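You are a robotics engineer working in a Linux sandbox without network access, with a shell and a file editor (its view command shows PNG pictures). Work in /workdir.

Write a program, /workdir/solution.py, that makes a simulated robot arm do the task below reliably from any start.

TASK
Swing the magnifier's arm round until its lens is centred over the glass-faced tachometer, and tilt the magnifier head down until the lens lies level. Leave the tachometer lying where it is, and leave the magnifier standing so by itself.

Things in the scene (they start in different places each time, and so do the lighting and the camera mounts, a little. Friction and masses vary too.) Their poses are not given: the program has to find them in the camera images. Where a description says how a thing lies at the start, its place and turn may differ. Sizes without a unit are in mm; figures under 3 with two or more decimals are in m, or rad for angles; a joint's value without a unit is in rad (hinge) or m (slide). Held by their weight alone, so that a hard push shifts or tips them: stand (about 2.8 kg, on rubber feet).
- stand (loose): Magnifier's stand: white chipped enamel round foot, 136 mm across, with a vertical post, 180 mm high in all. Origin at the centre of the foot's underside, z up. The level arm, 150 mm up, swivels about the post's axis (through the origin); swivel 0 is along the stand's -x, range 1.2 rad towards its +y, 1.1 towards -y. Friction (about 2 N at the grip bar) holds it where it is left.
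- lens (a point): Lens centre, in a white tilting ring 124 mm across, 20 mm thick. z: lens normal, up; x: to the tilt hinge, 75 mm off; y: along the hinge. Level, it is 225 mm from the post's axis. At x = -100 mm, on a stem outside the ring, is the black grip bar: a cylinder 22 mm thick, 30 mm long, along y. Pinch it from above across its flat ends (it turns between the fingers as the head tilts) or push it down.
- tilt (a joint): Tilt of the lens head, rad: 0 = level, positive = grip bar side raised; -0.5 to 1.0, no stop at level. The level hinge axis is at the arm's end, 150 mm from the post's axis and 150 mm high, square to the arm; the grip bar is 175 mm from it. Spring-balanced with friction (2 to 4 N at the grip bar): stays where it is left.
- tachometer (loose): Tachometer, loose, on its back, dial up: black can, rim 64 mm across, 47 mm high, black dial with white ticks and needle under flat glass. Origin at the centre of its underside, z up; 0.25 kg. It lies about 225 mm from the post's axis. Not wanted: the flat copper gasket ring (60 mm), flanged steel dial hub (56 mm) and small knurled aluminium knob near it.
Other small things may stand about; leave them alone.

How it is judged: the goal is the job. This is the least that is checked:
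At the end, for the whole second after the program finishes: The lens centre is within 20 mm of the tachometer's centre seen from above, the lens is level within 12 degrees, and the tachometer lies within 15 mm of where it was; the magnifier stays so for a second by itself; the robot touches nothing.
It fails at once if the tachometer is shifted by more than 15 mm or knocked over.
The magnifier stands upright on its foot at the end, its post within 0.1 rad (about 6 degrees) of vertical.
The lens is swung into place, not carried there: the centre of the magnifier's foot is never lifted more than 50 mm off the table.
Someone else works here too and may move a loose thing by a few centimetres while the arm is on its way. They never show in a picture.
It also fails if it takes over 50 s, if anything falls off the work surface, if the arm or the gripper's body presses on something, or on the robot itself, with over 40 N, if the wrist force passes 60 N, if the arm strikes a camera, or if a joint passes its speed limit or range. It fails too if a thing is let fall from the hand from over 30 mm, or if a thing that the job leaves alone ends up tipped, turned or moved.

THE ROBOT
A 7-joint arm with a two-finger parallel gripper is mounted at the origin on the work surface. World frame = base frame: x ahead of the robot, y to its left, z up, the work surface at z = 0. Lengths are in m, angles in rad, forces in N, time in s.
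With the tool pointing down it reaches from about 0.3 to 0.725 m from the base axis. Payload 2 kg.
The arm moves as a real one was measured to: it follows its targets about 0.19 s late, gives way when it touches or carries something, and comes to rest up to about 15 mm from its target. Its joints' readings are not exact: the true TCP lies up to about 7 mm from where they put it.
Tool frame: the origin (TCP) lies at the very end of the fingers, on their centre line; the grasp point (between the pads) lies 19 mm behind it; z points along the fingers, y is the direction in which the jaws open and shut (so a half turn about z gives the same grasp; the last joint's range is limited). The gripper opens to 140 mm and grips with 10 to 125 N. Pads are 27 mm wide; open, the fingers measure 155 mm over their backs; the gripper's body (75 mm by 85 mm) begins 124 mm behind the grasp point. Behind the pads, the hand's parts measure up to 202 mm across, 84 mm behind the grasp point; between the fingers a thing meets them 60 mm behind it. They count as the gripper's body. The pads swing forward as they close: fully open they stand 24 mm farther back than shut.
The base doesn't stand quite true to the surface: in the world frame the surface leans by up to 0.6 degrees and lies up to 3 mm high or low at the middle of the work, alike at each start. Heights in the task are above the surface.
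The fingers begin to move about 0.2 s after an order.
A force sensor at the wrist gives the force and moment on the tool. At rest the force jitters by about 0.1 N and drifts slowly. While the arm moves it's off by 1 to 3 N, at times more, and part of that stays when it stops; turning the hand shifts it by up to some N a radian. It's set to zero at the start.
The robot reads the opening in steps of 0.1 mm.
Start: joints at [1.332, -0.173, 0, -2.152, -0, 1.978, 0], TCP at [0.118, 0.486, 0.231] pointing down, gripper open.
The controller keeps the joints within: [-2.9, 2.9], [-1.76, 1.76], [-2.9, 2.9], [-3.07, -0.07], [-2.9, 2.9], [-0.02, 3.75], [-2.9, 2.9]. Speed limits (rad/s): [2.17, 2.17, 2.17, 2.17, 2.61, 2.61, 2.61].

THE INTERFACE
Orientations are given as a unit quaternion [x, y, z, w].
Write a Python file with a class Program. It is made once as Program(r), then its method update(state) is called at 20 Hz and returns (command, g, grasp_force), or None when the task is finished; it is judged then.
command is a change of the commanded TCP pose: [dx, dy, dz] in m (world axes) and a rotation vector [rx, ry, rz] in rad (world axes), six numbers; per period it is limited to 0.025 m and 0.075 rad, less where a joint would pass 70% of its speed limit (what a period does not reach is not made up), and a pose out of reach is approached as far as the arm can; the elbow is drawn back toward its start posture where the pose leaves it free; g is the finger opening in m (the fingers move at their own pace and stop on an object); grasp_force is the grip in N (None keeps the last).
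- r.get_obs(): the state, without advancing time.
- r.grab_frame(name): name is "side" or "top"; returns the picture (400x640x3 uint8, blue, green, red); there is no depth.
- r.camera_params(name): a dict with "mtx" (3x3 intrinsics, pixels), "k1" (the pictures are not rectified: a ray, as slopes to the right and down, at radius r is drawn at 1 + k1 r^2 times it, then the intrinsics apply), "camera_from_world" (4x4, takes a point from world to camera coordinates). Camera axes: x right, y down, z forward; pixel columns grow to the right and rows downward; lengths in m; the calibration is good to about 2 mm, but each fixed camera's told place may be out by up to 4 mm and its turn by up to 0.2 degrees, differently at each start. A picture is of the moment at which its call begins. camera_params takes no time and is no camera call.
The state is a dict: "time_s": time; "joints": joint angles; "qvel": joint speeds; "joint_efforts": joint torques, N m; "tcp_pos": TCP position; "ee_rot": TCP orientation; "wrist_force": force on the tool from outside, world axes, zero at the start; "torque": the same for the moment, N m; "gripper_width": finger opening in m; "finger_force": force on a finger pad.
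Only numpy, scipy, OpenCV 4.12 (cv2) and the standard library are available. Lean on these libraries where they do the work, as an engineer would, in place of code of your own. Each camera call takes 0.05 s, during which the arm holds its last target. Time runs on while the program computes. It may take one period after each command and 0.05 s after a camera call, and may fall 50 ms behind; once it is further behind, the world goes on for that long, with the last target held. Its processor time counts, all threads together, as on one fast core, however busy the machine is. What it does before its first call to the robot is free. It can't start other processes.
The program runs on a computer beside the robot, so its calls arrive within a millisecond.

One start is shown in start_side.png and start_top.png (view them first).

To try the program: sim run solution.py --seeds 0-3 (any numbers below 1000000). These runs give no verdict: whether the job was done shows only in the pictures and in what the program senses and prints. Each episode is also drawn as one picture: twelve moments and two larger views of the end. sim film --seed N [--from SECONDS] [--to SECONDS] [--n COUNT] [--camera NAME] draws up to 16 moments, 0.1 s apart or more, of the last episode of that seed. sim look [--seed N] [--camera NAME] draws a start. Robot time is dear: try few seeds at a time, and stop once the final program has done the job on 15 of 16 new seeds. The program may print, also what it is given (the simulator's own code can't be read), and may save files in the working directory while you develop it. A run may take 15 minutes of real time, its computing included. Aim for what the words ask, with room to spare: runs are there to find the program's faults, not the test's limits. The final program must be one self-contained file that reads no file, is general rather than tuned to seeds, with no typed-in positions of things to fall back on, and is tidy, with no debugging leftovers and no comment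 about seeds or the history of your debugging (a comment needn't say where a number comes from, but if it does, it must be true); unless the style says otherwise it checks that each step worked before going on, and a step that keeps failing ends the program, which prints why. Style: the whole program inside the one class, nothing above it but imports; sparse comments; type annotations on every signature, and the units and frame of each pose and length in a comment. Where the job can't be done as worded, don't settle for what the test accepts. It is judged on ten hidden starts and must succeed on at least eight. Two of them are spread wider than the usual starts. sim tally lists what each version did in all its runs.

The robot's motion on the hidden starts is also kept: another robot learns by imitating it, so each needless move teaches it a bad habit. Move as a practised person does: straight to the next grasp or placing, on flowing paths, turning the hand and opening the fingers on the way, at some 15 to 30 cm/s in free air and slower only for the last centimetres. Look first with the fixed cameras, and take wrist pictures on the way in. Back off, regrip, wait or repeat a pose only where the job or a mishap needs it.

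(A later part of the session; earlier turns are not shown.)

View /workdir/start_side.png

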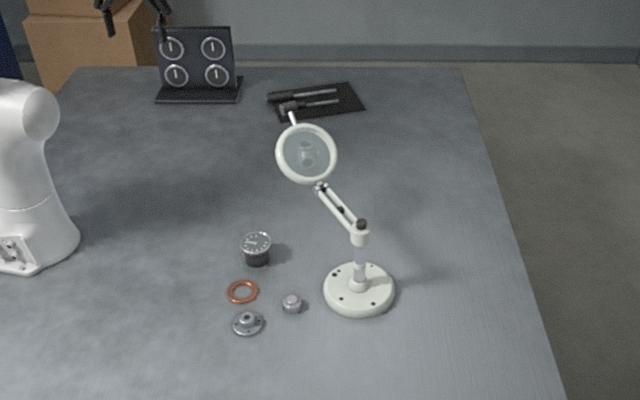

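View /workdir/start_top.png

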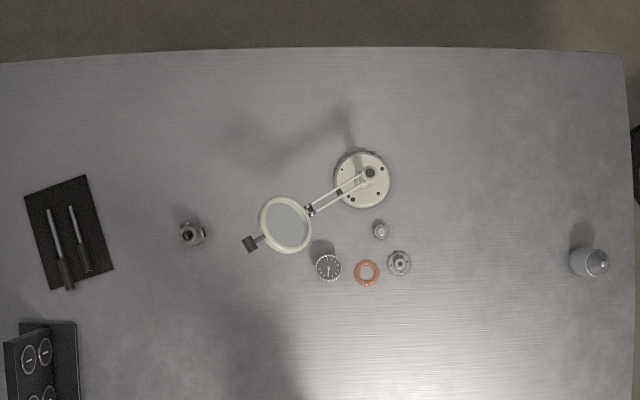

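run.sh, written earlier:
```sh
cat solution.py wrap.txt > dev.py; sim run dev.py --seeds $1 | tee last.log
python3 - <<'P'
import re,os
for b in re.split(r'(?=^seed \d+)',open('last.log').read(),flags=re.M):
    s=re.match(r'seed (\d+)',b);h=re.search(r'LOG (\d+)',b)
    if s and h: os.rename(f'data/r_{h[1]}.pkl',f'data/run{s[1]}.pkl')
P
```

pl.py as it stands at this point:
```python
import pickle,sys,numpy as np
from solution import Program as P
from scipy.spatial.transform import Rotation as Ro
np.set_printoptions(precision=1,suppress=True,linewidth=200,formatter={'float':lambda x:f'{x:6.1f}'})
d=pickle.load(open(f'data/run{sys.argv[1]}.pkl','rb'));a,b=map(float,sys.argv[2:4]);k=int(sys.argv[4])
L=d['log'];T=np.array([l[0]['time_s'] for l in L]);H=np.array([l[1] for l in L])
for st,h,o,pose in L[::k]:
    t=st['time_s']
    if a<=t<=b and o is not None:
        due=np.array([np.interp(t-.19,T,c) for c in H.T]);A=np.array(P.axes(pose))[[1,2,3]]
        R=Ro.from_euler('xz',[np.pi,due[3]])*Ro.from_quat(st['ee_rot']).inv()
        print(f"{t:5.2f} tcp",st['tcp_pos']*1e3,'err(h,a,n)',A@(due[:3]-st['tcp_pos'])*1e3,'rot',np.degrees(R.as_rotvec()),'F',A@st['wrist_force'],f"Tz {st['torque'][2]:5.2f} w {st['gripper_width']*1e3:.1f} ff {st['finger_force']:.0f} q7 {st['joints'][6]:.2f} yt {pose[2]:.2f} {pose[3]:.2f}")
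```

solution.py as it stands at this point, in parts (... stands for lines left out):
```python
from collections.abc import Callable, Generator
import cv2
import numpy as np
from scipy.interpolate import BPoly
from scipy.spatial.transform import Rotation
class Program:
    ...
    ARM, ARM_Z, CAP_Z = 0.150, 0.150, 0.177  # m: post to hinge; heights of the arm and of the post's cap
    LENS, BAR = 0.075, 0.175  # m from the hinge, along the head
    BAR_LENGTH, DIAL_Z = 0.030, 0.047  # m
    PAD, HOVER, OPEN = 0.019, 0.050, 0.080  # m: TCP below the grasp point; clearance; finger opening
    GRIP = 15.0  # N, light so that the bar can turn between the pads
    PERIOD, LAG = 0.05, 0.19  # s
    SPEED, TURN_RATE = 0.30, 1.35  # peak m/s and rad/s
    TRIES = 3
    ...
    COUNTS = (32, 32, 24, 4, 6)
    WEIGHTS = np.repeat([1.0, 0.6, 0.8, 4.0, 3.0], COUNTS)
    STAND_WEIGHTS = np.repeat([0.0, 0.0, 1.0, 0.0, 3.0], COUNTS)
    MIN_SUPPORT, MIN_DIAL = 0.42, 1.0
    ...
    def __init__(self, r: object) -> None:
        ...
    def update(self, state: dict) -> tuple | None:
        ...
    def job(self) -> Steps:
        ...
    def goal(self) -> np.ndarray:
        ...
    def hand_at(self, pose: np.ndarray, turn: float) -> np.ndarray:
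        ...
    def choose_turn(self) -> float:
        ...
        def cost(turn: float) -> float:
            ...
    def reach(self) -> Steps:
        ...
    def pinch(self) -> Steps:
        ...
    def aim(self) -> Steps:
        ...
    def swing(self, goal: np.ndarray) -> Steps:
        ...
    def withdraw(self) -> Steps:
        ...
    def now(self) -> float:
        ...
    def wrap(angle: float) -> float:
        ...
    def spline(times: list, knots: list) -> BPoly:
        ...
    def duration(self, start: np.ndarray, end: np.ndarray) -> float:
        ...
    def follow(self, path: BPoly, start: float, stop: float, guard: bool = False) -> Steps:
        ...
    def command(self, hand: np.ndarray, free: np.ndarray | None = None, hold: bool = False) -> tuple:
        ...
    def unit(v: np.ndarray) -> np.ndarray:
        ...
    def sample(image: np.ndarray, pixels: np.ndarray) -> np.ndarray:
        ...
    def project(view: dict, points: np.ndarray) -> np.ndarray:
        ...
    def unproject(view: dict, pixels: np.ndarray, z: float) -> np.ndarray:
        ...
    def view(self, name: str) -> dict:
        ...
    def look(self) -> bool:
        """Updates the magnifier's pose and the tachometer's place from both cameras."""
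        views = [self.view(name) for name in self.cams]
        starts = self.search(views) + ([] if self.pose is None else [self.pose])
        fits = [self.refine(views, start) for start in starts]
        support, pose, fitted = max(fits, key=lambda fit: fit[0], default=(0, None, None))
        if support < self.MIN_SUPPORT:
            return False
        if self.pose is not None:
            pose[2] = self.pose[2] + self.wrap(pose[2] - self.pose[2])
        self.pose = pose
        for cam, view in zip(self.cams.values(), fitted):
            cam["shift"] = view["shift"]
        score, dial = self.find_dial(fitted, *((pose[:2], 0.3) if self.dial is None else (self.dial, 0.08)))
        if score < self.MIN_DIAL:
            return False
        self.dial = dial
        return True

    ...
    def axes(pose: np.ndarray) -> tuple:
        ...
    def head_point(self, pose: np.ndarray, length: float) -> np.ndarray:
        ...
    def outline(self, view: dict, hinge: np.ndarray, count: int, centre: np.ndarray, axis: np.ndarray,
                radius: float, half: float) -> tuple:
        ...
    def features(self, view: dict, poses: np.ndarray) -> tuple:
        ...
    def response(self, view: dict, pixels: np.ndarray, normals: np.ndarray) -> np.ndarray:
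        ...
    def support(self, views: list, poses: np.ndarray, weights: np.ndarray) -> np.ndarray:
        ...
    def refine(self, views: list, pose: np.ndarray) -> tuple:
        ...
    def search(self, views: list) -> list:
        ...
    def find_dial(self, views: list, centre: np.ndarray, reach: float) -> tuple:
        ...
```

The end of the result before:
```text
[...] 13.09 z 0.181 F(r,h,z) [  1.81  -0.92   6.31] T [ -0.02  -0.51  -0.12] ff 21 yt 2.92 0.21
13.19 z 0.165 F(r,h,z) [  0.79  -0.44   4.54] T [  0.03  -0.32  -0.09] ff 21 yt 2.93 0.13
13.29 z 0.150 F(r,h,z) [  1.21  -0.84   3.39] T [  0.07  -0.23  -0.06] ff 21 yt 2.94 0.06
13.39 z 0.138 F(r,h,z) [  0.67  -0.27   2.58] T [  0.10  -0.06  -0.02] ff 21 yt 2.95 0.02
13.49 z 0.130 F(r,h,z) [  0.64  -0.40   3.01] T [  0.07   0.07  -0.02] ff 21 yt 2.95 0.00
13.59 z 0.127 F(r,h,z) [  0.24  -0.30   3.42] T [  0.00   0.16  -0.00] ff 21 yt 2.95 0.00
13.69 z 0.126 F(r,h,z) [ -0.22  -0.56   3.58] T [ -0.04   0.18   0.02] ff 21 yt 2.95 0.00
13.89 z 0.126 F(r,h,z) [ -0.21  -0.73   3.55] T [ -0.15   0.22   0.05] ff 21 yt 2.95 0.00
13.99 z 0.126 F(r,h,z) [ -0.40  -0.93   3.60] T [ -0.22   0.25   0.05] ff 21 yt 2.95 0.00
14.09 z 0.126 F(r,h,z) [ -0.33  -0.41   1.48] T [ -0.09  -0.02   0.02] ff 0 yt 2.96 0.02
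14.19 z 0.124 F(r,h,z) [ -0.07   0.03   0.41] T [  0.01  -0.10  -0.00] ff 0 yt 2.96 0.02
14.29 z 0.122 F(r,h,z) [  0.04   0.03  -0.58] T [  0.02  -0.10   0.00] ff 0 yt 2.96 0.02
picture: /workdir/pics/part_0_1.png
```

```bash
cd /workdir; cat > id.py <<'E'
import pickle,sys,numpy as np
from scipy.spatial.transform import Rotation as Ro
np.set_printoptions(linewidth=200,precision=4,suppress=True)
a=[0,0,0,.0825,-.0825,0,.088];dd=[.333,0,.316,0,.384,0,0];al=np.array([0,-1,1,1,-1,1,1])*np.pi/2
def fk(q):
    T=np.eye(4);Z=[];O=[]
    for i in range(7):
        A=np.eye(4);A[:3,:3]=Ro.from_euler('XZ',[al[i],q[i]]).as_matrix();A[:3,3]=[a[i],-np.sin(al[i])*dd[i],np.cos(al[i])*dd[i]]
        T=T@A;Z.append(T[:3,2]);O.append(T[:3,3])
    return T,np.array(Z),np.array(O)
if __name__=='__main__':
  E=[];V=[];A=[];Js=[]
  for s,tm in((0,4.5),(1,5.2),(2,5.3)):
    L=pickle.load(open(f'data/run{s}.pkl','rb'))['log']
    p=L[0][0]['tcp_pos'].copy();R=Ro.from_quat(L[0][0]['ee_rot'])
    T,_,_=fk(L[0][0]['joints']);print(T[:3,:3].T@(p-T[:3,3]))
    for i,(st,h,o,_) in enumerate(L):
        if st['time_s']>tm:break
        _,Z,O=fk(st['joints']);J=np.vstack([np.cross(Z,st['tcp_pos']-O).T,Z.T])
        e=np.r_[p-st['tcp_pos'],(R*Ro.from_quat(st['ee_rot']).inv()).as_rotvec()]
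        if i>2:E.append(e);V.append(st['qvel']);Js.append(J);A.append((L[i+1][0]['qvel']-L[i-1][0]['qvel'])/.1)
        p=p+o[0][:3];R=Ro.from_rotvec(o[0][3:])*R
  E,V,A,Js=map(np.array,(E,V,A,Js));W=np.array([1,1,1,.3,.3,.3])
  for name,Fs in(('lag',[V]),('lag+fric',[V,np.tanh(V/.02)]),('+acc',[V,np.tanh(V/.02),A])):
    X=np.concatenate([Js*F[:,None] for F in Fs],2)*W[:,None];x=np.linalg.lstsq(X.reshape(-1,X.shape[2]),(E*W).ravel(),rcond=None)[0]
    print(name,x.reshape(-1,7),'res',(E*W-X@x).std(0)/W)
E
python3 id.py
```

```text
[-0.     -0.      0.3509]
[-0.     -0.      0.3509]
[ 0.     -0.      0.3509]
lag [[0.1537 0.2365 0.2529 0.2333 0.3862 0.2684 0.2523]] res [0.0047 0.0056 0.004  0.0178 0.0097 0.012 ]
lag+fric [[0.1063 0.1967 0.244  0.2229 0.1043 0.1593 0.2238]
 [0.0084 0.0128 0.0049 0.0064 0.0322 0.0227 0.0179]] res [0.0041 0.0042 0.0034 0.0147 0.0093 0.0102]
+acc [[0.1464 0.2093 0.1804 0.2308 0.1292 0.1783 0.2116]
 [0.0025 0.0108 0.0066 0.0066 0.0258 0.021  0.0213]
 [0.0076 0.0213 0.0122 0.0107 0.0071 0.0117 0.0045]] res [0.0039 0.0035 0.0029 0.0127 0.0092 0.0088]
```

```bash
cd /workdir; python3 - <<'E'
s=open('solution.py').read()
tail=s[s.index("    # Cameras\n"):]
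head='''from collections.abc import Generator

import cv2
import numpy as np
from scipy.interpolate import CubicHermiteSpline
from scipy.spatial.transform import Rotation


class Program:
    """Swings the magnifier over the tachometer by its grip bar, then tilts its lens level.

    The stand rocks easily. So the bar is swung loosely caged between the pads, where nothing can bind,
    and the head is then turned down by a roll of the pinching hand rather than by pressing on it.

    Lengths are in m, angles in rad, forces in N and times in s, in the world frame unless noted.
    A magnifier pose is [post x, post y, heading of its arm about z, tilt of its head].
    A hand pose is [grasp point x, y, z, heading of the tool's x about z, pitch about the jaws' axis].
    """

    ARM, ARM_Z, CAP_Z = 0.150, 0.150, 0.177  # m: post to hinge; heights of the arm and of the post's cap
    LENS, BAR = 0.075, 0.175  # m from the hinge, along the head
    BAR_LENGTH, DIAL_Z = 0.030, 0.047  # m: length of the grip bar; height of the dial
    PAD, HOVER = 0.019, 0.055  # m: grasp point to TCP along the tool; height of the hand over the bar
    OPEN, CAGE = 0.080, 0.034  # m, finger openings
    GRIP = 45.0  # N
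    EXTRA_ROLL = 0.16  # rad by which the hand outruns the head, so that the pads' friction helps it down
    PERIOD, LAG = 0.05, 0.19  # s
    SPEED, TURN_RATE = 0.30, 1.25  # peak m/s and rad/s
    TRIES = 3

    # Model features, in order: ring outside, ring inside, foot, grip bar, then x and y of three black spots.
    COUNTS = (32, 32, 24, 4, 6)
    WEIGHTS = np.repeat([1.0, 0.6, 0.8, 4.0, 3.0], COUNTS)
    STAND_WEIGHTS = np.repeat([0.0, 0.0, 1.0, 0.0, 3.0], COUNTS)
    MIN_SUPPORT, MIN_DIAL = 0.42, 1.2

    Steps = Generator[tuple, None, bool]

    def __init__(self, r: object) -> None:
        cv2.setNumThreads(1)
        self.r = r
        self.cams = {name: dict(r.camera_params(name)) for name in ("top", "side")}
        for cam in self.cams.values():
            cam["pose"] = np.linalg.inv(cam["camera_from_world"])
            cam["shift"] = np.zeros(2)  # px, fitted calibration error
        self.state = r.get_obs()
        self.pose = None  # magnifier pose
        self.dial = None  # tachometer x, y (m, world)
        tool = Rotation.from_quat(self.state["ee_rot"]).as_matrix()
        grasp_point = self.state["tcp_pos"] - self.PAD * tool[:, 2]
        self.hand = np.r_[grasp_point, np.arctan2(tool[1, 0], tool[0, 0]), 0]  # wanted hand pose
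        self.rate = np.zeros(5)  # its rate (m/s, rad/s)
        self.trail = [np.r_[self.state["time_s"], self.hand]]  # recent times and wanted hand poses
        self.error = np.zeros(6)  # last tracking error (m, rad, world)
        self.turn = 0.0  # rad, the hand's heading less that of the magnifier's arm
        self.opening = self.OPEN
        self.steps = self.job()

    def update(self, state: dict) -> tuple | None:
        self.state = state
        return next(self.steps, None)

    # The job

    def job(self) -> Steps:
        if not any(self.look() for _ in range(self.TRIES)):
            print("Stopped: cannot find the magnifier and the tachometer.")
            return False
        for _ in range(self.TRIES):
            if (yield from self.reach()):
                yield from self.aim()
            yield from self.withdraw()
            if not any(self.look() for _ in range(self.TRIES)):
                print("Stopped: lost sight of the magnifier or the tachometer.")
                return False
            miss = np.linalg.norm(self.head_point(self.pose, self.LENS)[:2] - self.dial)
            if miss < 0.015 and abs(self.pose[3]) < 0.12:
                print(f"Done: lens {miss * 1e3:.0f} mm off centre, {np.degrees(self.pose[3]):.1f} degrees off level.")
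                return True
        print(f"Stopped: the lens is still {miss * 1e3:.0f} mm off centre, tilted {self.pose[3]:.2f} rad.")
        return False

    def goal(self) -> np.ndarray:
        """The magnifier pose with the lens level over the tachometer."""
        dx, dy = self.dial - self.pose[:2]
        return np.r_[self.pose[:2], self.pose[2] + self.wrap(np.arctan2(dy, dx) - self.pose[2]), 0.0]

    def hand_at(self, pose: np.ndarray, lean: float = 0.0) -> np.ndarray:
        """The hand pose at the grip bar, with the wrist leaning towards the post by lean (rad)."""
        return np.r_[self.head_point(pose, self.BAR), pose[2] + self.turn, -np.cos(self.turn) * lean]

    def choose_turn(self) -> float:
        """The nearest half turn of the hand (rad) that keeps the last joint in range for the whole swing."""
        poses = np.array([self.pose, self.goal()])
        bars = self.head_point(poses, self.BAR)
        base = np.arctan2(bars[:, 1], bars[:, 0]) - np.arctan2(self.hand[1], self.hand[0])
        turns = np.pi * np.arange(-3, 4)
        spins = poses[:, 2] + turns[:, None] - self.hand[3]
        wrist = abs(self.state["joints"][6] + base - spins).max(1)
        return turns[np.argmin(abs(spins[:, 0]) + 100 * np.maximum(wrist - 2.4, 0))]

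    def moved_from(self, planned: np.ndarray, slack: float) -> bool:
        """Looks again: is the magnifier out of sight, or over slack (m) from the planned pose?"""
        return not self.look() or bool((abs(self.pose - planned) > [slack, slack, slack / self.ARM, 0.12]).any())

    def reach(self) -> Steps:
        """Arcs over the grip bar, comes down round it and cages it, checking on the way that it has not moved."""
        self.turn = self.choose_turn()
        for _ in range(self.TRIES):
            planned, grasp = self.pose, self.hand_at(self.pose)
            over = grasp + [0, 0, self.HOVER, 0, 0]
            time = self.duration(np.linalg.norm((over - self.hand)[:3]), np.linalg.norm((over - self.hand)[3:]))
            path = CubicHermiteSpline(self.now() + np.array([0, time, time + 0.8]), [self.hand, over, grasp],
                                      [self.rate, [0, 0, -0.1, 0, 0], np.zeros(5)])
            yield from self.follow(path, path.x[1] - 0.2)
            if self.moved_from(planned, 0.005):
                self.rate[2] = 0
                continue
            yield from self.follow(path, path.x[1])
            if not (yield from self.follow(path, path.x[2], guard=True)):
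                print("Touched something on the way down.")
                return False
            self.opening = self.CAGE
            yield from self.await_width(0, self.CAGE + 0.002)
            if self.state["gripper_width"] < self.CAGE + 0.002 and not self.moved_from(planned, 0.008):
                return True
            print("The grip bar is not between the pads.")
            return False
        print("The grip bar keeps moving or cannot be seen.")
        return False

    def aim(self) -> Steps:
        """Swings and levels the head, and checks the result by eye before letting go."""
        for _ in range(self.TRIES):
            if not ((yield from self.swing()) and (yield from self.level()) and self.look()):
                return False
            error = self.goal() - self.pose
            if abs(error[2]) < 0.04 and abs(error[3]) < 0.09:
                return True
        return False

    def swing(self) -> Steps:
        """Leads the caged bar round the post, leans the hand ready for the roll, and pinches on arrival."""
        self.opening = self.CAGE
        start, goal = self.pose, np.r_[self.goal()[:3], self.pose[3]]
        lean = -np.cos(self.turn) * self.hand[4]
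        offset = self.hand - self.hand_at(start, lean)
        sweep, roll = goal[2] - start[2], start[3] - lean
        time = self.duration((self.ARM + self.BAR * np.cos(start[3])) * sweep, np.hypot(sweep, roll))
        began, rest, t = self.now(), self.state["wrist_force"], 0.0
        while t < time:
            t = self.now() + self.PERIOD - began
            done = self.ease(t / time)
            self.pose = start + done * (goal - start)
            if np.linalg.norm(self.state["wrist_force"] - rest) > 12:
                print("The magnifier's arm will not swing.")
                return False
            if t > time - 0.1:
                self.opening = 0.0
            hand = self.hand_at(self.pose, lean + done * roll) + offset
            drift = self.axes(self.pose)[1] - self.axes(start)[1]
            hand[:3] += drift * (offset[:3] @ self.axes(start)[1])
            yield self.command(hand)
        yield from self.await_width(0, self.BAR_LENGTH + 0.001)
        return self.holding()

    def level(self) -> Steps:
        """Rolls the pinched bar down about the hinge, bearing lightly towards the post to keep the foot down."""
        start = self.pose
        lean = -np.cos(self.turn) * self.hand[4]
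        offset = self.hand - self.hand_at(start, lean)
        extra = self.EXTRA_ROLL * np.clip(start[3] / 0.3, -1, 1)
        time = 0.6 + 1.6 * abs(start[3])
        began, rest, t, give = self.now(), self.state["wrist_force"], 0.0, 0.0
        while t < time + self.LAG:
            t = self.now() + self.PERIOD - began
            done = self.ease(t / time)
            self.pose = start * [1, 1, 1, 1 - done]
            along = self.axes(self.pose)[2]
            force = self.state["wrist_force"] - rest
            if np.linalg.norm(force) > 20 or not self.holding():
                print("The head will not tilt.")
                return False
            give += 0.0001 * (force @ along - 3)
            hand = self.hand_at(self.pose, lean - done * start[3] - extra * min(t / time, 1)) + offset
            hand[:3] += give * along
            yield self.command(hand)
        return True

    def holding(self) -> bool:
        held = abs(self.state["gripper_width"] - self.BAR_LENGTH) < 0.003
        if not held:
            print(f"No hold on the grip bar: the fingers are {self.state['gripper_width'] * 1e3:.0f} mm apart.")
        return held

    def withdraw(self) -> Steps:
        """Opens the fingers and lifts them clear of the bar."""
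        self.opening = self.OPEN
        yield from self.await_width(self.CAGE, 1)
        path = CubicHermiteSpline(self.now() + np.array([0, 0.7]),
                                  [self.hand, self.hand + [0, 0, self.HOVER + 0.02, 0, 0]], np.zeros((2, 5)))
        return (yield from self.follow(path, path.x[1] + self.LAG))

    # Motion

    def now(self) -> float:
        return self.r.get_obs()["time_s"]

    @staticmethod
    def wrap(angle: float) -> float:
        return (angle + np.pi) % (2 * np.pi) - np.pi

    @staticmethod
    def ease(share: float) -> float:
        share = min(share, 1.0)
        return share ** 2 * (3 - 2 * share)

    def duration(self, length: float, angle: float) -> float:
        """Time (s) for an eased move through length (m) and angle (rad)."""
        return max(0.7, 1.5 * abs(length) / self.SPEED, 1.5 * abs(angle) / self.TURN_RATE)

    def follow(self, path: CubicHermiteSpline, until: float, guard: bool = False) -> Steps:
        """Follows a path of hand poses until the given time (s); if guarded, a touch ends it."""
        rest = self.state["wrist_force"]
        while (t := self.now() + self.PERIOD) < until + self.PERIOD / 2:
            t = min(t, path.x[-1])
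            self.rate = path(t, 1)
            yield self.command(path(t))
            if guard and np.linalg.norm(self.state["wrist_force"] - rest) > 5:
                return False
        return True

    def await_width(self, low: float, high: float) -> Steps:
        """Holds the hand until the finger opening lies between low and high (m), for a second at most."""
        for _ in range(20):
            if low <= self.state["gripper_width"] <= high:
                return True
            yield self.command(self.hand)
        return False

    def tool_pose(self, hand: np.ndarray) -> tuple:
        """World position (m) and orientation of the TCP for a hand pose."""
        rotation = Rotation.from_euler("xyz", [np.pi, hand[4], hand[3]])
        return hand[:3] + rotation.apply([0, 0, self.PAD]), rotation

    def command(self, hand: np.ndarray) -> tuple:
        """The step to the hand pose, with proportional and integral feedback on the arm's tracking error."""
        def difference(to: tuple, start: tuple) -> np.ndarray:
            return np.r_[to[0] - start[0], (to[1] * start[1].inv()).as_rotvec()]

        state = self.r.get_obs()
        times, *columns = np.array(self.trail).T
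        due = np.array([np.interp(state["time_s"] - self.LAG, times, column) for column in columns])
        error = difference(self.tool_pose(due), (state["tcp_pos"], Rotation.from_quat(state["ee_rot"])))
        step = difference(self.tool_pose(hand), self.tool_pose(self.hand)) + 0.8 * (error - self.error) + 0.15 * error
        self.trail = self.trail[-10:] + [np.r_[state["time_s"] + self.PERIOD / 2, hand]]
        self.hand, self.error = hand, error
        return step, self.opening, self.GRIP

'''
tail=tail.replace('''        if score < self.MIN_DIAL:
            return False
        self.dial = dial
        return True
''','''        if score > self.MIN_DIAL:
            self.dial = dial
            return True
        # The ring or the hand may hide part of the dial: a weak match only confirms its known place.
        return self.dial is not None and self.find_dial(fitted, self.dial, 0.005)[0] > self.MIN_DIAL / 3
''')
open('solution.py','w').write(head+tail)
p=open('pl.py').read()
p=p.replace("R=Ro.from_euler('xz',[np.pi,due[3]])*Ro.from_quat(st['ee_rot']).inv()","R=Ro.from_euler('xyz',[np.pi,due[4],due[3]]);due[:3]+=R.apply([0,0,.019]);R=R*Ro.from_quat(st['ee_rot']).inv();F=st['wrist_force'];Tp=st['torque']-np.cross(Ro.from_quat(st['ee_rot']).apply([0,0,.225]),F)")
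p=p.replace("np.interp(t-.19,T,c)","np.interp(t-.19,T+.025,c)").replace("np.degrees(R.as_rotvec())","A@np.degrees(R.as_rotvec())").replace('''f"Tz {st['torque'][2]:5.2f} w''','''\'10Tp\',10*A@Tp,f"w''').replace('''f"{t:5.2f} tcp",st['tcp_pos']*1e3,''','''f"{t:5.2f}",''').replace("6.1f","5.1f")
open('pl.py','w').write(p)
E
bash run.sh 0-2; python3 pl.py 1 2.5 12 2
```

```text
seed 0: ran (14.14 s, 0.19 s of it while the program computed)
  peaks (forces smoothed over 0.04 s; joint_speed as a share of its limit): {'wrist_N': 24.07, 'joint_speed': 0.76}
  printed:
    0.00-0.29 True pose [0.794 0.107 2.783 0.659] dial [0.575 0.076] R 0.221 sup [0.68, 0.67, 0.68, 0.68, 0.69, 0.67] ds 2.67
    2.54-2.64 True pose [0.793 0.107 2.781 0.662] dial [0.575 0.074] R 0.221 sup [0.63, 0.64, 0.64] ds 2.54
    3.94-4.04 True pose [0.792 0.106 2.78  0.655] dial [0.575 0.074] R 0.220 sup [0.53, 0.5, 0.53] ds 2.51
    The head will not tilt.
    7.44-7.54 True pose [0.791 0.108 3.283 0.296] dial [0.575 0.076] R 0.219 sup [0.59, 0.59, 0.51] ds 1.87
    8.04-8.14 True pose [0.79  0.108 3.282 0.29 ] dial [0.575 0.076] R 0.218 sup [0.6, 0.62, 0.62] ds 1.63
    9.44-9.54 True pose [0.791 0.107 3.268 0.193] dial [0.575 0.074] R 0.219 sup [0.6, 0.52, 0.59] ds 1.91
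    11.49-11.59 True pose [0.791 0.109 3.288 0.034] dial [0.575 0.076] R 0.219 sup [0.63, 0.63, 0.66] ds 2.09
    12.74-12.84 True pose [0.791 0.109 3.288 0.082] dial [0.575 0.076] R 0.219 sup [0.66, 0.66, 0.66] ds 2.08
    Done: lens 6 mm off centre, 4.7 degrees off level.
    LOG 32355
seed 1: ran (14.17 s, 0.22 s of it while the program computed)
  peaks (forces smoothed over 0.04 s; joint_speed as a share of its limit): {'wrist_N': 9.32, 'joint_speed': 0.71}
  printed:
    0.00-0.32 True pose [ 0.779 -0.1    2.359  0.788] dial [ 0.591 -0.227] R 0.227 sup [0.66, 0.66, 0.66, 0.66, 0.65, 0.66] ds 1.71
    3.22-3.32 True pose [ 0.78  -0.102  2.357  0.774] dial [ 0.591 -0.229] R 0.227 sup [0.58, 0.58, 0.58] ds 1.87
    4.62-4.72 True pose [ 0.779 -0.102  2.36   0.794] dial [ 0.591 -0.229] R 0.227 sup [0.59, 0.6, 0.6] ds 1.87
    No hold on the grip bar: the fingers are 27 mm apart.
    7.92-8.02 True pose [ 0.775 -0.099  3.742  0.832] dial [ 0.591 -0.229] R 0.225 sup [0.38, 0.36, 0.46] ds 0.89
    8.77-8.87 False pose [ 0.775 -0.099  3.742  0.832] dial [ 0.591 -0.229] R 0.225 sup [0.27, 0.29, 0.37] ds 0.00
    9.37-9.47 True pose [ 0.772 -0.098  3.761  0.861] dial [ 0.591 -0.229] R 0.224 sup [0.51, 0.47, 0.5] ds 0.78
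    Touched something on the way down.
    10.67-10.77 True pose [ 0.773 -0.098  3.752  0.848] dial [ 0.591 -0.229] R 0.223 sup [0.57, 0.55, 0.56] ds 0.98
    11.27-11.37 True pose [ 0.773 -0.098  3.75   0.85 ] dial [ 0.591 -0.229] R 0.224 sup [0.59, 0.58, 0.59] ds 0.99
    Touched something on the way down.
    12.77-12.87 True pose [ 0.773 -0.098  3.752  0.849] dial [ 0.591 -0.229] R 0.223 sup [0.59, 0.58, 0.58] ds 1.17
    Stopped: the lens is still 24 mm off centre, tilted 0.85 rad.
    LOG 36340
seed 2: ran (10.99 s, 0.19 s of it while the program computed)
  peaks (forces smoothed over 0.04 s; joint_speed as a share of its limit): {'wrist_N': 7.87, 'joint_speed': 0.61}
  printed:
    0.00-0.29 True pose [ 0.655 -0.194  1.755  0.759] dial [ 0.448 -0.101] R 0.227 sup [0.74, 0.74, 0.74, 0.66, 0.74, 0.65] ds 2.46
    3.34-3.44 True pose [ 0.655 -0.194  1.752  0.697] dial [ 0.448 -0.101] R 0.227 sup [0.64, 0.64, 0.64] ds 2.30
    4.74-4.84 True pose [ 0.655 -0.194  1.748  0.702] dial [ 0.448 -0.1  ] R 0.227 sup [0.63, 0.61, 0.62] ds 2.30
    8.34-8.44 True pose [ 0.65  -0.198  2.702  0.016] dial [ 0.448 -0.1  ] R 0.224 sup [0.66, 0.65, 0.66] ds 1.65
    9.59-9.69 True pose [ 0.649 -0.198  2.708  0.019] dial [ 0.448 -0.1  ] R 0.223 sup [0.71, 0.69, 0.71] ds 1.59
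    Done: lens 5 mm off centre, 1.1 degrees off level.
    LOG 32002
seed 0 drawn, picture: /workdir/pics/film_30_0.png
seed 1 drawn, picture: /workdir/pics/film_30_1.png
seed 2 drawn, picture: /workdir/pics/film_30_2.png
3 run
 2.52 err(h,a,n) [ -2.6   4.6  -1.9] rot [ -0.7  -0.4   0.2] F [ -0.4   2.0   0.7] 10Tp [  1.3   0.3  -0.3] w 80.0 ff 0 q7 0.67 yt 2.36 0.79
 2.62 err(h,a,n) [ -3.2   4.8  -4.1] rot [ -1.1  -0.5   0.4] F [ -1.1   1.5   1.9] 10Tp [ -1.2   1.5  -1.5] w 80.0 ff 0 q7 0.71 yt 2.36 0.79
 2.72 err(h,a,n) [ -3.5   2.7  -4.1] rot [ -0.9  -0.4   0.4] F [  0.8   0.1   1.5] 10Tp [ -3.0  -1.2   1.3] w 80.0 ff 0 q7 0.74 yt 2.36 0.79
 2.82 err(h,a,n) [ -3.2   0.4  -2.9] rot [ -0.4  -0.2   0.2] F [  1.2   1.8   1.1] 10Tp [  0.1  -1.8   1.9] w 80.0 ff 0 q7 0.78 yt 2.36 0.79
 2.92 err(h,a,n) [ -2.7  -0.1  -2.2] rot [ -0.2  -0.0   0.2] F [  1.3   0.5  -0.1] 10Tp [  0.2  -2.1   1.9] w 80.0 ff 0 q7 0.81 yt 2.36 0.79
 3.02 err(h,a,n) [ -2.2   0.8  -1.9] rot [ -0.2   0.0   0.2] F [  0.4  -0.3  -0.2] 10Tp [ -0.7  -0.6   0.5] w 80.0 ff 0 q7 0.84 yt 2.36 0.79
 3.12 err(h,a,n) [ -1.2   1.8  -1.6] rot [ -0.2  -0.0   0.4] F [  0.1  -0.3   0.9] 10Tp [ -2.6  -0.1   0.3] w 80.0 ff 0 q7 0.86 yt 2.36 0.79
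 3.22 err(h,a,n) [ -0.1   2.2  -1.2] rot [ -0.2  -0.1   0.5] F [ -0.8  -0.5  -0.2] 10Tp [ -1.0   1.0  -0.8] w 80.0 ff 0 q7 0.88 yt 2.36 0.77
 3.42 err(h,a,n) [ -1.5  -6.1  -5.2] rot [  0.2  -0.8   0.4] F [ -0.9   0.5   1.2] 10Tp [ -1.2   0.9  -0.7] w 80.0 ff 0 q7 0.91 yt 2.36 0.77
 3.52 err(h,a,n) [ -1.6  -5.5  -7.6] rot [  0.2  -0.5   0.9] F [  1.4   1.5  -0.4] 10Tp [  2.1  -2.2   2.1] w 80.0 ff 0 q7 0.92 yt 2.36 0.77
 3.62 err(h,a,n) [  1.4  -0.9  -8.2] rot [ -0.0  -0.1   1.0] F [ -0.1  -0.3   0.1] 10Tp [ -1.2  -0.3  -0.0] w 80.0 ff 0 q7 0.92 yt 2.36 0.77
 3.72 err(h,a,n) [  3.8   1.7  -7.0] rot [ -0.1   0.1   0.9] F [ -0.2   0.5   0.0] 10Tp [ -0.1  -0.2   0.0] w 80.0 ff 0 q7 0.92 yt 2.36 0.77
 3.82 err(h,a,n) [  4.0   4.0  -2.4] rot [  0.0  -0.1   0.8] F [ -0.7  -0.5  -0.5] 10Tp [ -1.3   0.8  -0.8] w 80.0 ff 0 q7 0.92 yt 2.36 0.77
 3.92 err(h,a,n) [  3.2   5.3   1.7] rot [  0.3  -0.3   0.9] F [  0.5   0.0  -2.6] 10Tp [  2.8  -0.9   0.9] w 80.0 ff 0 q7 0.92 yt 2.36 0.77
 4.02 err(h,a,n) [  2.7   5.1   2.5] rot [  0.3  -0.3   0.8] F [  0.0  -0.2  -1.6] 10Tp [  1.2  -0.4   0.4] w 80.0 ff 0 q7 0.92 yt 2.36 0.77
 4.12 err(h,a,n) [  2.5   3.2   0.6] rot [  0.3  -0.0   0.6] F [ -0.3   0.1  -0.4] 10Tp [ -0.2   0.3  -0.4] w 80.0 ff 0 q7 0.92 yt 2.36 0.77
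 4.22 err(h,a,n) [  1.9   0.5  -1.5] rot [  0.2   0.3   0.4] F [  0.3   0.2  -0.1] 10Tp [ -0.3  -0.5   0.5] w 80.0 ff 0 q7 0.92 yt 2.36 0.77
 4.32 err(h,a,n) [  1.1  -1.5  -1.6] rot [  0.3   0.4   0.2] F [  0.1   0.2  -0.1] 10Tp [ -0.6   0.0   0.0] w 80.0 ff 0 q7 0.92 yt 2.36 0.77
 4.42 err(h,a,n) [  0.7  -1.8   0.5] rot [  0.4   0.4   0.1] F [  0.3   0.6  -0.0] 10Tp [ -0.1  -0.4   0.2] w 80.0 ff 0 q7 0.92 yt 2.36 0.77
 4.52 err(h,a,n) [  0.9  -1.3   2.6] rot [  0.5   0.3   0.1] F [ -0.2   0.1  -0.4] 10Tp [ -0.3   0.3  -0.3] w 57.7 ff 0 q7 0.92 yt 2.36 0.77
 4.62 err(h,a,n) [  1.2  -1.1   3.3] rot [  0.5   0.3   0.0] F [ -0.0   0.3  -0.4] 10Tp [  0.3  -0.0  -0.1] w 34.8 ff 0 q7 0.92 yt 2.36 0.79
 4.82 err(h,a,n) [  1.6  -0.4   2.5] rot [  0.4   0.5   0.1] F [ -0.1   0.4  -0.5] 10Tp [  0.7   0.3  -0.3] w 34.0 ff 0 q7 0.92 yt 2.38 0.79
 4.92 err(h,a,n) [  2.8  -0.0   1.9] rot [  0.3   0.8   0.3] F [ -0.2   0.4  -0.7] 10Tp [  0.6   0.0  -0.4] w 34.0 ff 0 q7 0.92 yt 2.42 0.79
 5.02 err(h,a,n) [  4.6   1.2  -0.2] rot [ -0.2   0.8   0.3] F [ -0.2   1.2  -0.2] 10Tp [  0.6  -0.4   0.3] w 34.0 ff 0 q7 0.91 yt 2.48 0.79
 5.12 err(h,a,n) [  8.8   3.2  -2.6] rot [ -1.0   0.8   0.4] F [ -3.9   1.0  -1.7] 10Tp [  0.1  -1.3   1.2] w 34.0 ff 1 q7 0.86 yt 2.55 0.79
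 5.22 err(h,a,n) [  9.5   3.9  -2.8] rot [ -1.2   0.3   0.8] F [ -5.0   0.7  -1.3] 10Tp [  2.8   0.5  -0.7] w 34.0 ff 1 q7 0.78 yt 2.64 0.79
 5.32 err(h,a,n) [  4.8   3.4  -2.0] rot [ -0.8   0.1   1.1] F [ -2.8   1.2  -1.3] 10Tp [  5.1  -2.1   1.6] w 34.0 ff 1 q7 0.67 yt 2.73 0.79
 5.42 err(h,a,n) [ -2.5   1.8   0.4] rot [ -0.3   0.3   1.2] F [ -1.9  -0.8  -0.8] 10Tp [  3.1  -2.7   1.8] w 34.0 ff 1 q7 0.53 yt 2.83 0.79
 5.52 err(h,a,n) [ -7.9  -1.6   3.3] rot [ -0.4   0.7   1.0] F [ -0.7  -0.2   0.7] 10Tp [  7.8  -1.1  -0.0] w 34.0 ff 1 q7 0.39 yt 2.94 0.79
 5.62 err(h,a,n) [ -5.8  -7.5   5.7] rot [ -0.7   1.1   0.7] F [ -1.2  -0.5  -1.1] 10Tp [  8.8   1.2  -1.7] w 34.0 ff 1 q7 0.24 yt 3.04 0.79
 5.72 err(h,a,n) [  6.5 -11.6   4.6] rot [ -1.1   1.9   0.1] F [ -1.6  -0.9  -2.8] 10Tp [ 10.5  -0.4  -1.3] w 34.0 ff 1 q7 0.10 yt 3.15 0.79
 5.82 err(h,a,n) [ 17.3 -10.5   1.4] rot [ -1.2   2.1  -0.3] F [ -4.0   1.1  -2.4] 10Tp [  8.6   0.2  -0.9] w 34.0 ff 1 q7 -0.03 yt 3.26 0.79
 5.92 err(h,a,n) [ 18.4  -9.2   1.2] rot [ -0.4   1.4  -0.4] F [ -5.7   3.3  -0.5] 10Tp [  8.0   1.9  -1.2] w 34.0 ff 1 q7 -0.17 yt 3.36 0.79
 6.02 err(h,a,n) [ 12.0  -6.7   4.1] rot [  0.4   0.6  -0.2] F [ -4.4   2.8   1.8] 10Tp [  8.7   2.6  -1.4] w 34.0 ff 1 q7 -0.31 yt 3.45 0.79
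 6.12 err(h,a,n) [  5.0  -2.8  10.1] rot [  1.0   0.6  -0.2] F [ -2.5   1.1   2.5] 10Tp [  8.5   2.2  -1.4] w 34.0 ff 1 q7 -0.45 yt 3.54 0.79
 6.22 err(h,a,n) [  3.0   0.2  17.9] rot [  1.6   1.5  -0.7] F [ -2.1   2.2   3.3] 10Tp [ 13.6   3.3  -2.3] w 34.0 ff 1 q7 -0.57 yt 3.61 0.79
 6.32 err(h,a,n) [  6.9   2.3  24.8] rot [  2.4   2.8  -1.3] F [ -0.7   0.8   0.2] 10Tp [ 12.1   0.2  -1.7] w 34.0 ff 1 q7 -0.68 yt 3.67 0.79
 6.42 err(h,a,n) [ 15.7   5.2  29.0] rot [  3.0   4.6  -1.5] F [ -3.3   1.1   1.6] 10Tp [ 11.8   2.0  -1.6] w 34.0 ff 1 q7 -0.77 yt 3.71 0.79
 6.52 err(h,a,n) [ 14.1   8.6  27.0] rot [  2.2   4.7  -0.7] F [ -1.2  -2.6  -5.9] 10Tp [ 11.5  -2.1  -1.7] w 34.0 ff 1 q7 -0.84 yt 3.73 0.79
 6.62 err(h,a,n) [ -3.0   8.9   7.4] rot [ -0.7   1.3   0.8] F [ -0.8  -2.9  -3.1] 10Tp [ 11.0   0.2  -0.8] w 34.0 ff 1 q7 -0.90 yt 3.74 0.79
 6.72 err(h,a,n) [-10.7   2.3 -17.9] rot [ -3.2  -1.8   1.1] F [  0.2   3.8  -0.1] 10Tp [ 22.7  -4.1   0.8] w 34.0 ff 1 q7 -0.95 yt 3.74 0.79
 6.82 err(h,a,n) [ -7.4   1.1 -29.1] rot [ -4.0  -2.7   0.3] F [  1.3  -1.3  -0.3] 10Tp [ 14.0  -0.2  -2.3] w 26.9 ff 46 q7 -0.97 yt 3.74 0.79
 6.92 err(h,a,n) [ -7.0   0.6 -21.8] rot [ -2.5  -2.4   0.2] F [ -0.4   2.1   3.6] 10Tp [ 13.2   3.6  -3.4] w 26.9 ff 47 q7 -0.97 yt 3.74 0.79
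 7.02 err(h,a,n) [ -7.9  -0.4  -7.2] rot [ -0.5  -1.4   0.2] F [  0.2   0.7  -0.3] 10Tp [ 15.1  -0.3   0.5] w 36.9 ff 0 q7 -0.97 yt 3.74 0.79
 7.12 err(h,a,n) [ -7.0   2.1   5.5] rot [  0.7  -0.3  -0.1] F [ -1.3  -0.6  -1.2] 10Tp [ 14.7   3.4   0.1] w 61.8 ff 0 q7 -0.97 yt 3.74 0.79
 7.22 err(h,a,n) [ -6.6   3.3   8.3] rot [  1.0  -0.1  -0.2] F [  0.4  -1.6  -1.7] 10Tp [ 12.7   0.3  -0.0] w 79.8 ff 0 q7 -0.97 yt 3.74 0.79
 7.32 err(h,a,n) [ -3.8   2.5   5.1] rot [  0.6  -0.1  -0.2] F [  0.7  -1.4  -2.0] 10Tp [ 14.5  -1.2   0.1] w 80.0 ff 0 q7 -0.98 yt 3.74 0.79
 7.42 err(h,a,n) [  0.1  -4.7  -0.3] rot [  0.3  -0.2   0.0] F [ -0.1  -0.3   0.3] 10Tp [ 14.5  -0.1   0.1] w 80.0 ff 0 q7 -1.01 yt 3.74 0.79
 7.52 err(h,a,n) [  1.5 -10.0  -1.7] rot [ -0.3  -0.5   0.2] F [ -0.4   1.7   1.1] 10Tp [ 17.3   0.7   0.3] w 80.0 ff 0 q7 -1.04 yt 3.74 0.79
 7.62 err(h,a,n) [  2.3  -9.0   2.3] rot [ -0.9  -0.7   0.2] F [ -0.3   1.1  -0.1] 10Tp [ 15.9   0.6   0.4] w 80.0 ff 0 q7 -1.07 yt 3.74 0.79
 7.72 err(h,a,n) [  3.9  -5.0   8.9] rot [ -1.0  -0.6   0.0] F [  0.3   0.9   0.8] 10Tp [ 16.0  -0.4   0.4] w 80.0 ff 0 q7 -1.10 yt 3.74 0.79
 7.82 err(h,a,n) [  6.0  -2.3  13.4] rot [ -0.4  -0.6  -0.1] F [ -0.4   1.4   0.5] 10Tp [ 17.4   0.8   0.3] w 80.0 ff 0 q7 -1.13 yt 3.74 0.79
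 7.92 err(h,a,n) [  7.9  -2.1  12.8] rot [  0.2  -0.8  -0.1] F [ -0.2   0.5  -0.3] 10Tp [ 16.1   0.1   0.1] w 80.0 ff 0 q7 -1.14 yt 3.74 0.83
 8.12 err(h,a,n) [  9.4  -4.2   8.4] rot [  0.5  -1.3   0.0] F [ -0.6   0.3   0.8] 10Tp [ 15.0   0.6   0.2] w 80.0 ff 0 q7 -1.16 yt 3.74 0.83
 8.22 err(h,a,n) [  9.6  -3.6   8.8] rot [  0.7  -1.1   0.0] F [ -0.8  -0.7   0.4] 10Tp [ 13.3   1.3   0.2] w 80.0 ff 0 q7 -1.16 yt 3.74 0.83
 8.32 err(h,a,n) [  6.9  -1.9   9.9] rot [  1.2  -1.0  -0.1] F [ -1.3  -0.3  -0.8] 10Tp [ 14.6   1.1   0.2] w 80.0 ff 0 q7 -1.16 yt 3.74 0.83
 8.42 err(h,a,n) [ -4.4  -0.0   9.4] rot [  3.2  -1.8  -0.1] F [ -0.1  -1.0   1.0] 10Tp [ 13.3  -0.3   0.4] w 80.0 ff 0 q7 -1.16 yt 3.74 0.83
 8.52 err(h,a,n) [-16.2  -3.0   6.1] rot [  5.4  -2.7   0.2] F [  0.2  -1.6  -1.9] 10Tp [ 11.5   0.1   0.6] w 80.0 ff 0 q7 -1.16 yt 3.74 0.83
 8.62 err(h,a,n) [-24.7 -11.1  -6.6] rot [  6.9  -4.0   1.3] F [  0.6  -3.3  -1.7] 10Tp [  5.6  -0.4   0.3] w 80.0 ff 0 q7 -1.15 yt 3.74 0.83
 8.72 err(h,a,n) [-27.8 -22.6 -31.1] rot [  7.4  -5.8   2.9] F [  0.7  -0.8  -0.8] 10Tp [  8.0  -2.1   1.8] w 80.0 ff 0 q7 -1.13 yt 3.74 0.83
 8.92 err(h,a,n) [-22.6 -46.2 -72.1] rot [  5.9  -7.3   4.4] F [ -2.6   4.7   4.3] 10Tp [  8.1   2.2   0.0] w 80.0 ff 0 q7 -1.12 yt 3.74 0.83
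 9.02 err(h,a,n) [ -8.8 -41.4 -47.1] rot [  6.2  -3.4   2.1] F [ -2.5   4.3   1.2] 10Tp [  6.9   0.4   0.5] w 80.0 ff 0 q7 -1.12 yt 3.74 0.83
 9.12 err(h,a,n) [ -4.6 -14.3  -1.5] rot [  5.3   0.7  -0.9] F [  0.5   2.5   1.7] 10Tp [  4.4   0.3  -0.3] w 80.0 ff 0 q7 -1.14 yt 3.74 0.83
 9.22 err(h,a,n) [ -4.5  13.5  48.7] rot [  6.9   3.5  -2.5] F [  3.0  -2.3  -5.8] 10Tp [  2.6  -2.6   1.6] w 80.0 ff 0 q7 -1.16 yt 3.74 0.83
 9.32 err(h,a,n) [ -2.3  30.4  59.8] rot [  6.7   3.2  -2.9] F [  2.0  -4.8  -8.0] 10Tp [  2.1  -1.3   0.7] w 80.0 ff 0 q7 -1.16 yt 3.74 0.83
 9.52 err(h,a,n) [ 12.0  12.0 -21.9] rot [ -0.3  -1.7  -1.3] F [ -1.5   0.8   2.7] 10Tp [ -1.0   1.8  -2.2] w 80.0 ff 0 q7 -1.11 yt 3.76 0.86
 9.62 err(h,a,n) [ 21.3 -14.4 -50.4] rot [ -3.2  -2.3  -0.7] F [ -3.5   5.3   5.0] 10Tp [ -0.3   2.5  -2.8] w 80.0 ff 0 q7 -1.09 yt 3.76 0.86
 9.72 err(h,a,n) [ 22.9 -23.0 -37.8] rot [ -2.2  -0.8  -0.9] F [  0.1   5.0   4.2] 10Tp [ -0.3   0.6  -0.6] w 80.0 ff 0 q7 -1.08 yt 3.76 0.86
 9.82 err(h,a,n) [ 16.1 -15.1 -10.0] rot [  0.0   1.5  -0.9] F [  1.5   3.2   1.7] 10Tp [ -1.6  -2.0   2.5] w 80.0 ff 0 q7 -1.08 yt 3.76 0.86
 9.92 err(h,a,n) [  4.4   4.5  12.7] rot [  2.0   2.3  -0.7] F [  0.9  -2.1  -3.7] 10Tp [  1.3   0.2  -0.6] w 80.0 ff 0 q7 -1.08 yt 3.76 0.86
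10.02 err(h,a,n) [ -1.3  25.0  22.8] rot [  3.0   1.7  -0.8] F [  1.5  -5.0  -3.2] 10Tp [ -2.0  -0.2   0.2] w 80.0 ff 0 q7 -1.08 yt 3.76 0.86
10.12 err(h,a,n) [ -0.9  32.2  14.5] rot [  2.4   0.2  -0.9] F [  1.4  -3.8  -1.1] 10Tp [ -1.9  -1.3   1.4] w 80.0 ff 0 q7 -1.08 yt 3.76 0.86
10.22 err(h,a,n) [  1.3  20.4  -4.0] rot [  0.7  -0.9  -0.6] F [  1.5  -0.5   2.3] 10Tp [ -1.8  -2.4   2.5] w 80.0 ff 0 q7 -1.08 yt 3.76 0.86
10.32 err(h,a,n) [  4.9  -3.9 -15.7] rot [ -1.0  -0.9  -0.0] F [  2.1   1.4   2.8] 10Tp [ -2.6  -3.6   4.5] w 80.0 ff 0 q7 -1.08 yt 3.76 0.86
10.42 err(h,a,n) [  6.7 -22.4 -13.5] rot [ -1.9  -0.2   0.6] F [ -1.0   4.7   0.5] 10Tp [  2.6   0.6  -0.7] w 80.0 ff 0 q7 -1.08 yt 3.76 0.86
10.52 err(h,a,n) [  6.0 -21.8  -4.0] rot [ -1.8   0.4   0.7] F [  0.8   4.1  -0.6] 10Tp [  2.3  -1.1   1.5] w 80.0 ff 0 q7 -1.08 yt 3.76 0.86
10.62 err(h,a,n) [  6.7  -6.3   3.3] rot [ -0.8   0.4  -0.1] F [  0.8   0.2  -0.9] 10Tp [ -0.9  -1.2   1.5] w 80.0 ff 0 q7 -1.08 yt 3.76 0.86
10.82 err(h,a,n) [  3.4  20.0   1.6] rot [  1.3  -0.7  -1.4] F [ -1.3  -1.7   0.2] 10Tp [ -1.2   2.1  -2.3] w 80.0 ff 0 q7 -1.08 yt 3.75 0.85
10.92 err(h,a,n) [ -1.2  17.9  -1.1] rot [  1.3  -0.8  -0.9] F [ -1.2  -2.6   1.5] 10Tp [ -4.0   1.0  -0.9] w 80.0 ff 0 q7 -1.08 yt 3.75 0.85
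11.02 err(h,a,n) [ -6.8   3.8  -0.6] rot [  0.7  -0.4   0.1] F [  0.3   0.8   0.2] 10Tp [  0.8  -0.1   0.2] w 80.0 ff 0 q7 -1.08 yt 3.75 0.85
11.12 err(h,a,n) [ -9.8 -12.9  -0.9] rot [ -0.0   0.3   1.0] F [  1.2   2.8   0.2] 10Tp [  1.0  -1.1   1.0] w 80.0 ff 0 q7 -1.08 yt 3.75 0.85
11.22 err(h,a,n) [ -5.2 -19.5  -2.7] rot [ -0.4   0.8   0.7] F [ -0.3   3.5   0.3] 10Tp [  1.0   0.4  -0.6] w 80.0 ff 0 q7 -1.08 yt 3.75 0.85
11.42 err(h,a,n) [  6.2   1.9  -5.3] rot [  0.4   0.0  -1.2] F [ -0.2  -3.3  -0.2] 10Tp [ -3.6   0.6  -0.5] w 80.0 ff 0 q7 -1.08 yt 3.75 0.85
11.52 err(h,a,n) [  7.0   1.9 -10.1] rot [  0.8  -0.1  -1.3] F [ -0.6  -1.6   0.6] 10Tp [ -1.6  -0.2   0.2] w 80.0 ff 0 q7 -1.07 yt 3.75 0.85
11.62 err(h,a,n) [ -0.6   4.7  -1.9] rot [  0.8   0.0  -0.4] F [ -0.7  -0.5  -0.8] 10Tp [  1.4   1.0  -1.3] w 80.0 ff 0 q7 -1.07 yt 3.75 0.85
11.72 err(h,a,n) [ -7.2  -2.2   3.7] rot [  0.5   0.6   0.5] F [  2.1   1.0  -0.8] 10Tp [  1.8  -2.5   2.5] w 80.0 ff 0 q7 -1.07 yt 3.75 0.85
11.82 err(h,a,n) [ -7.6  -8.5   5.7] rot [  0.2   1.0   0.7] F [  0.8   1.3  -0.7] 10Tp [  0.2  -0.3   0.3] w 80.0 ff 0 q7 -1.07 yt 3.75 0.85
11.92 err(h,a,n) [ -2.3  -7.8   2.1] rot [ -0.1   0.8   0.3] F [ -0.1   1.4  -0.1] 10Tp [  0.0   0.5  -0.7] w 80.0 ff 0 q7 -1.07 yt 3.75 0.85
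```

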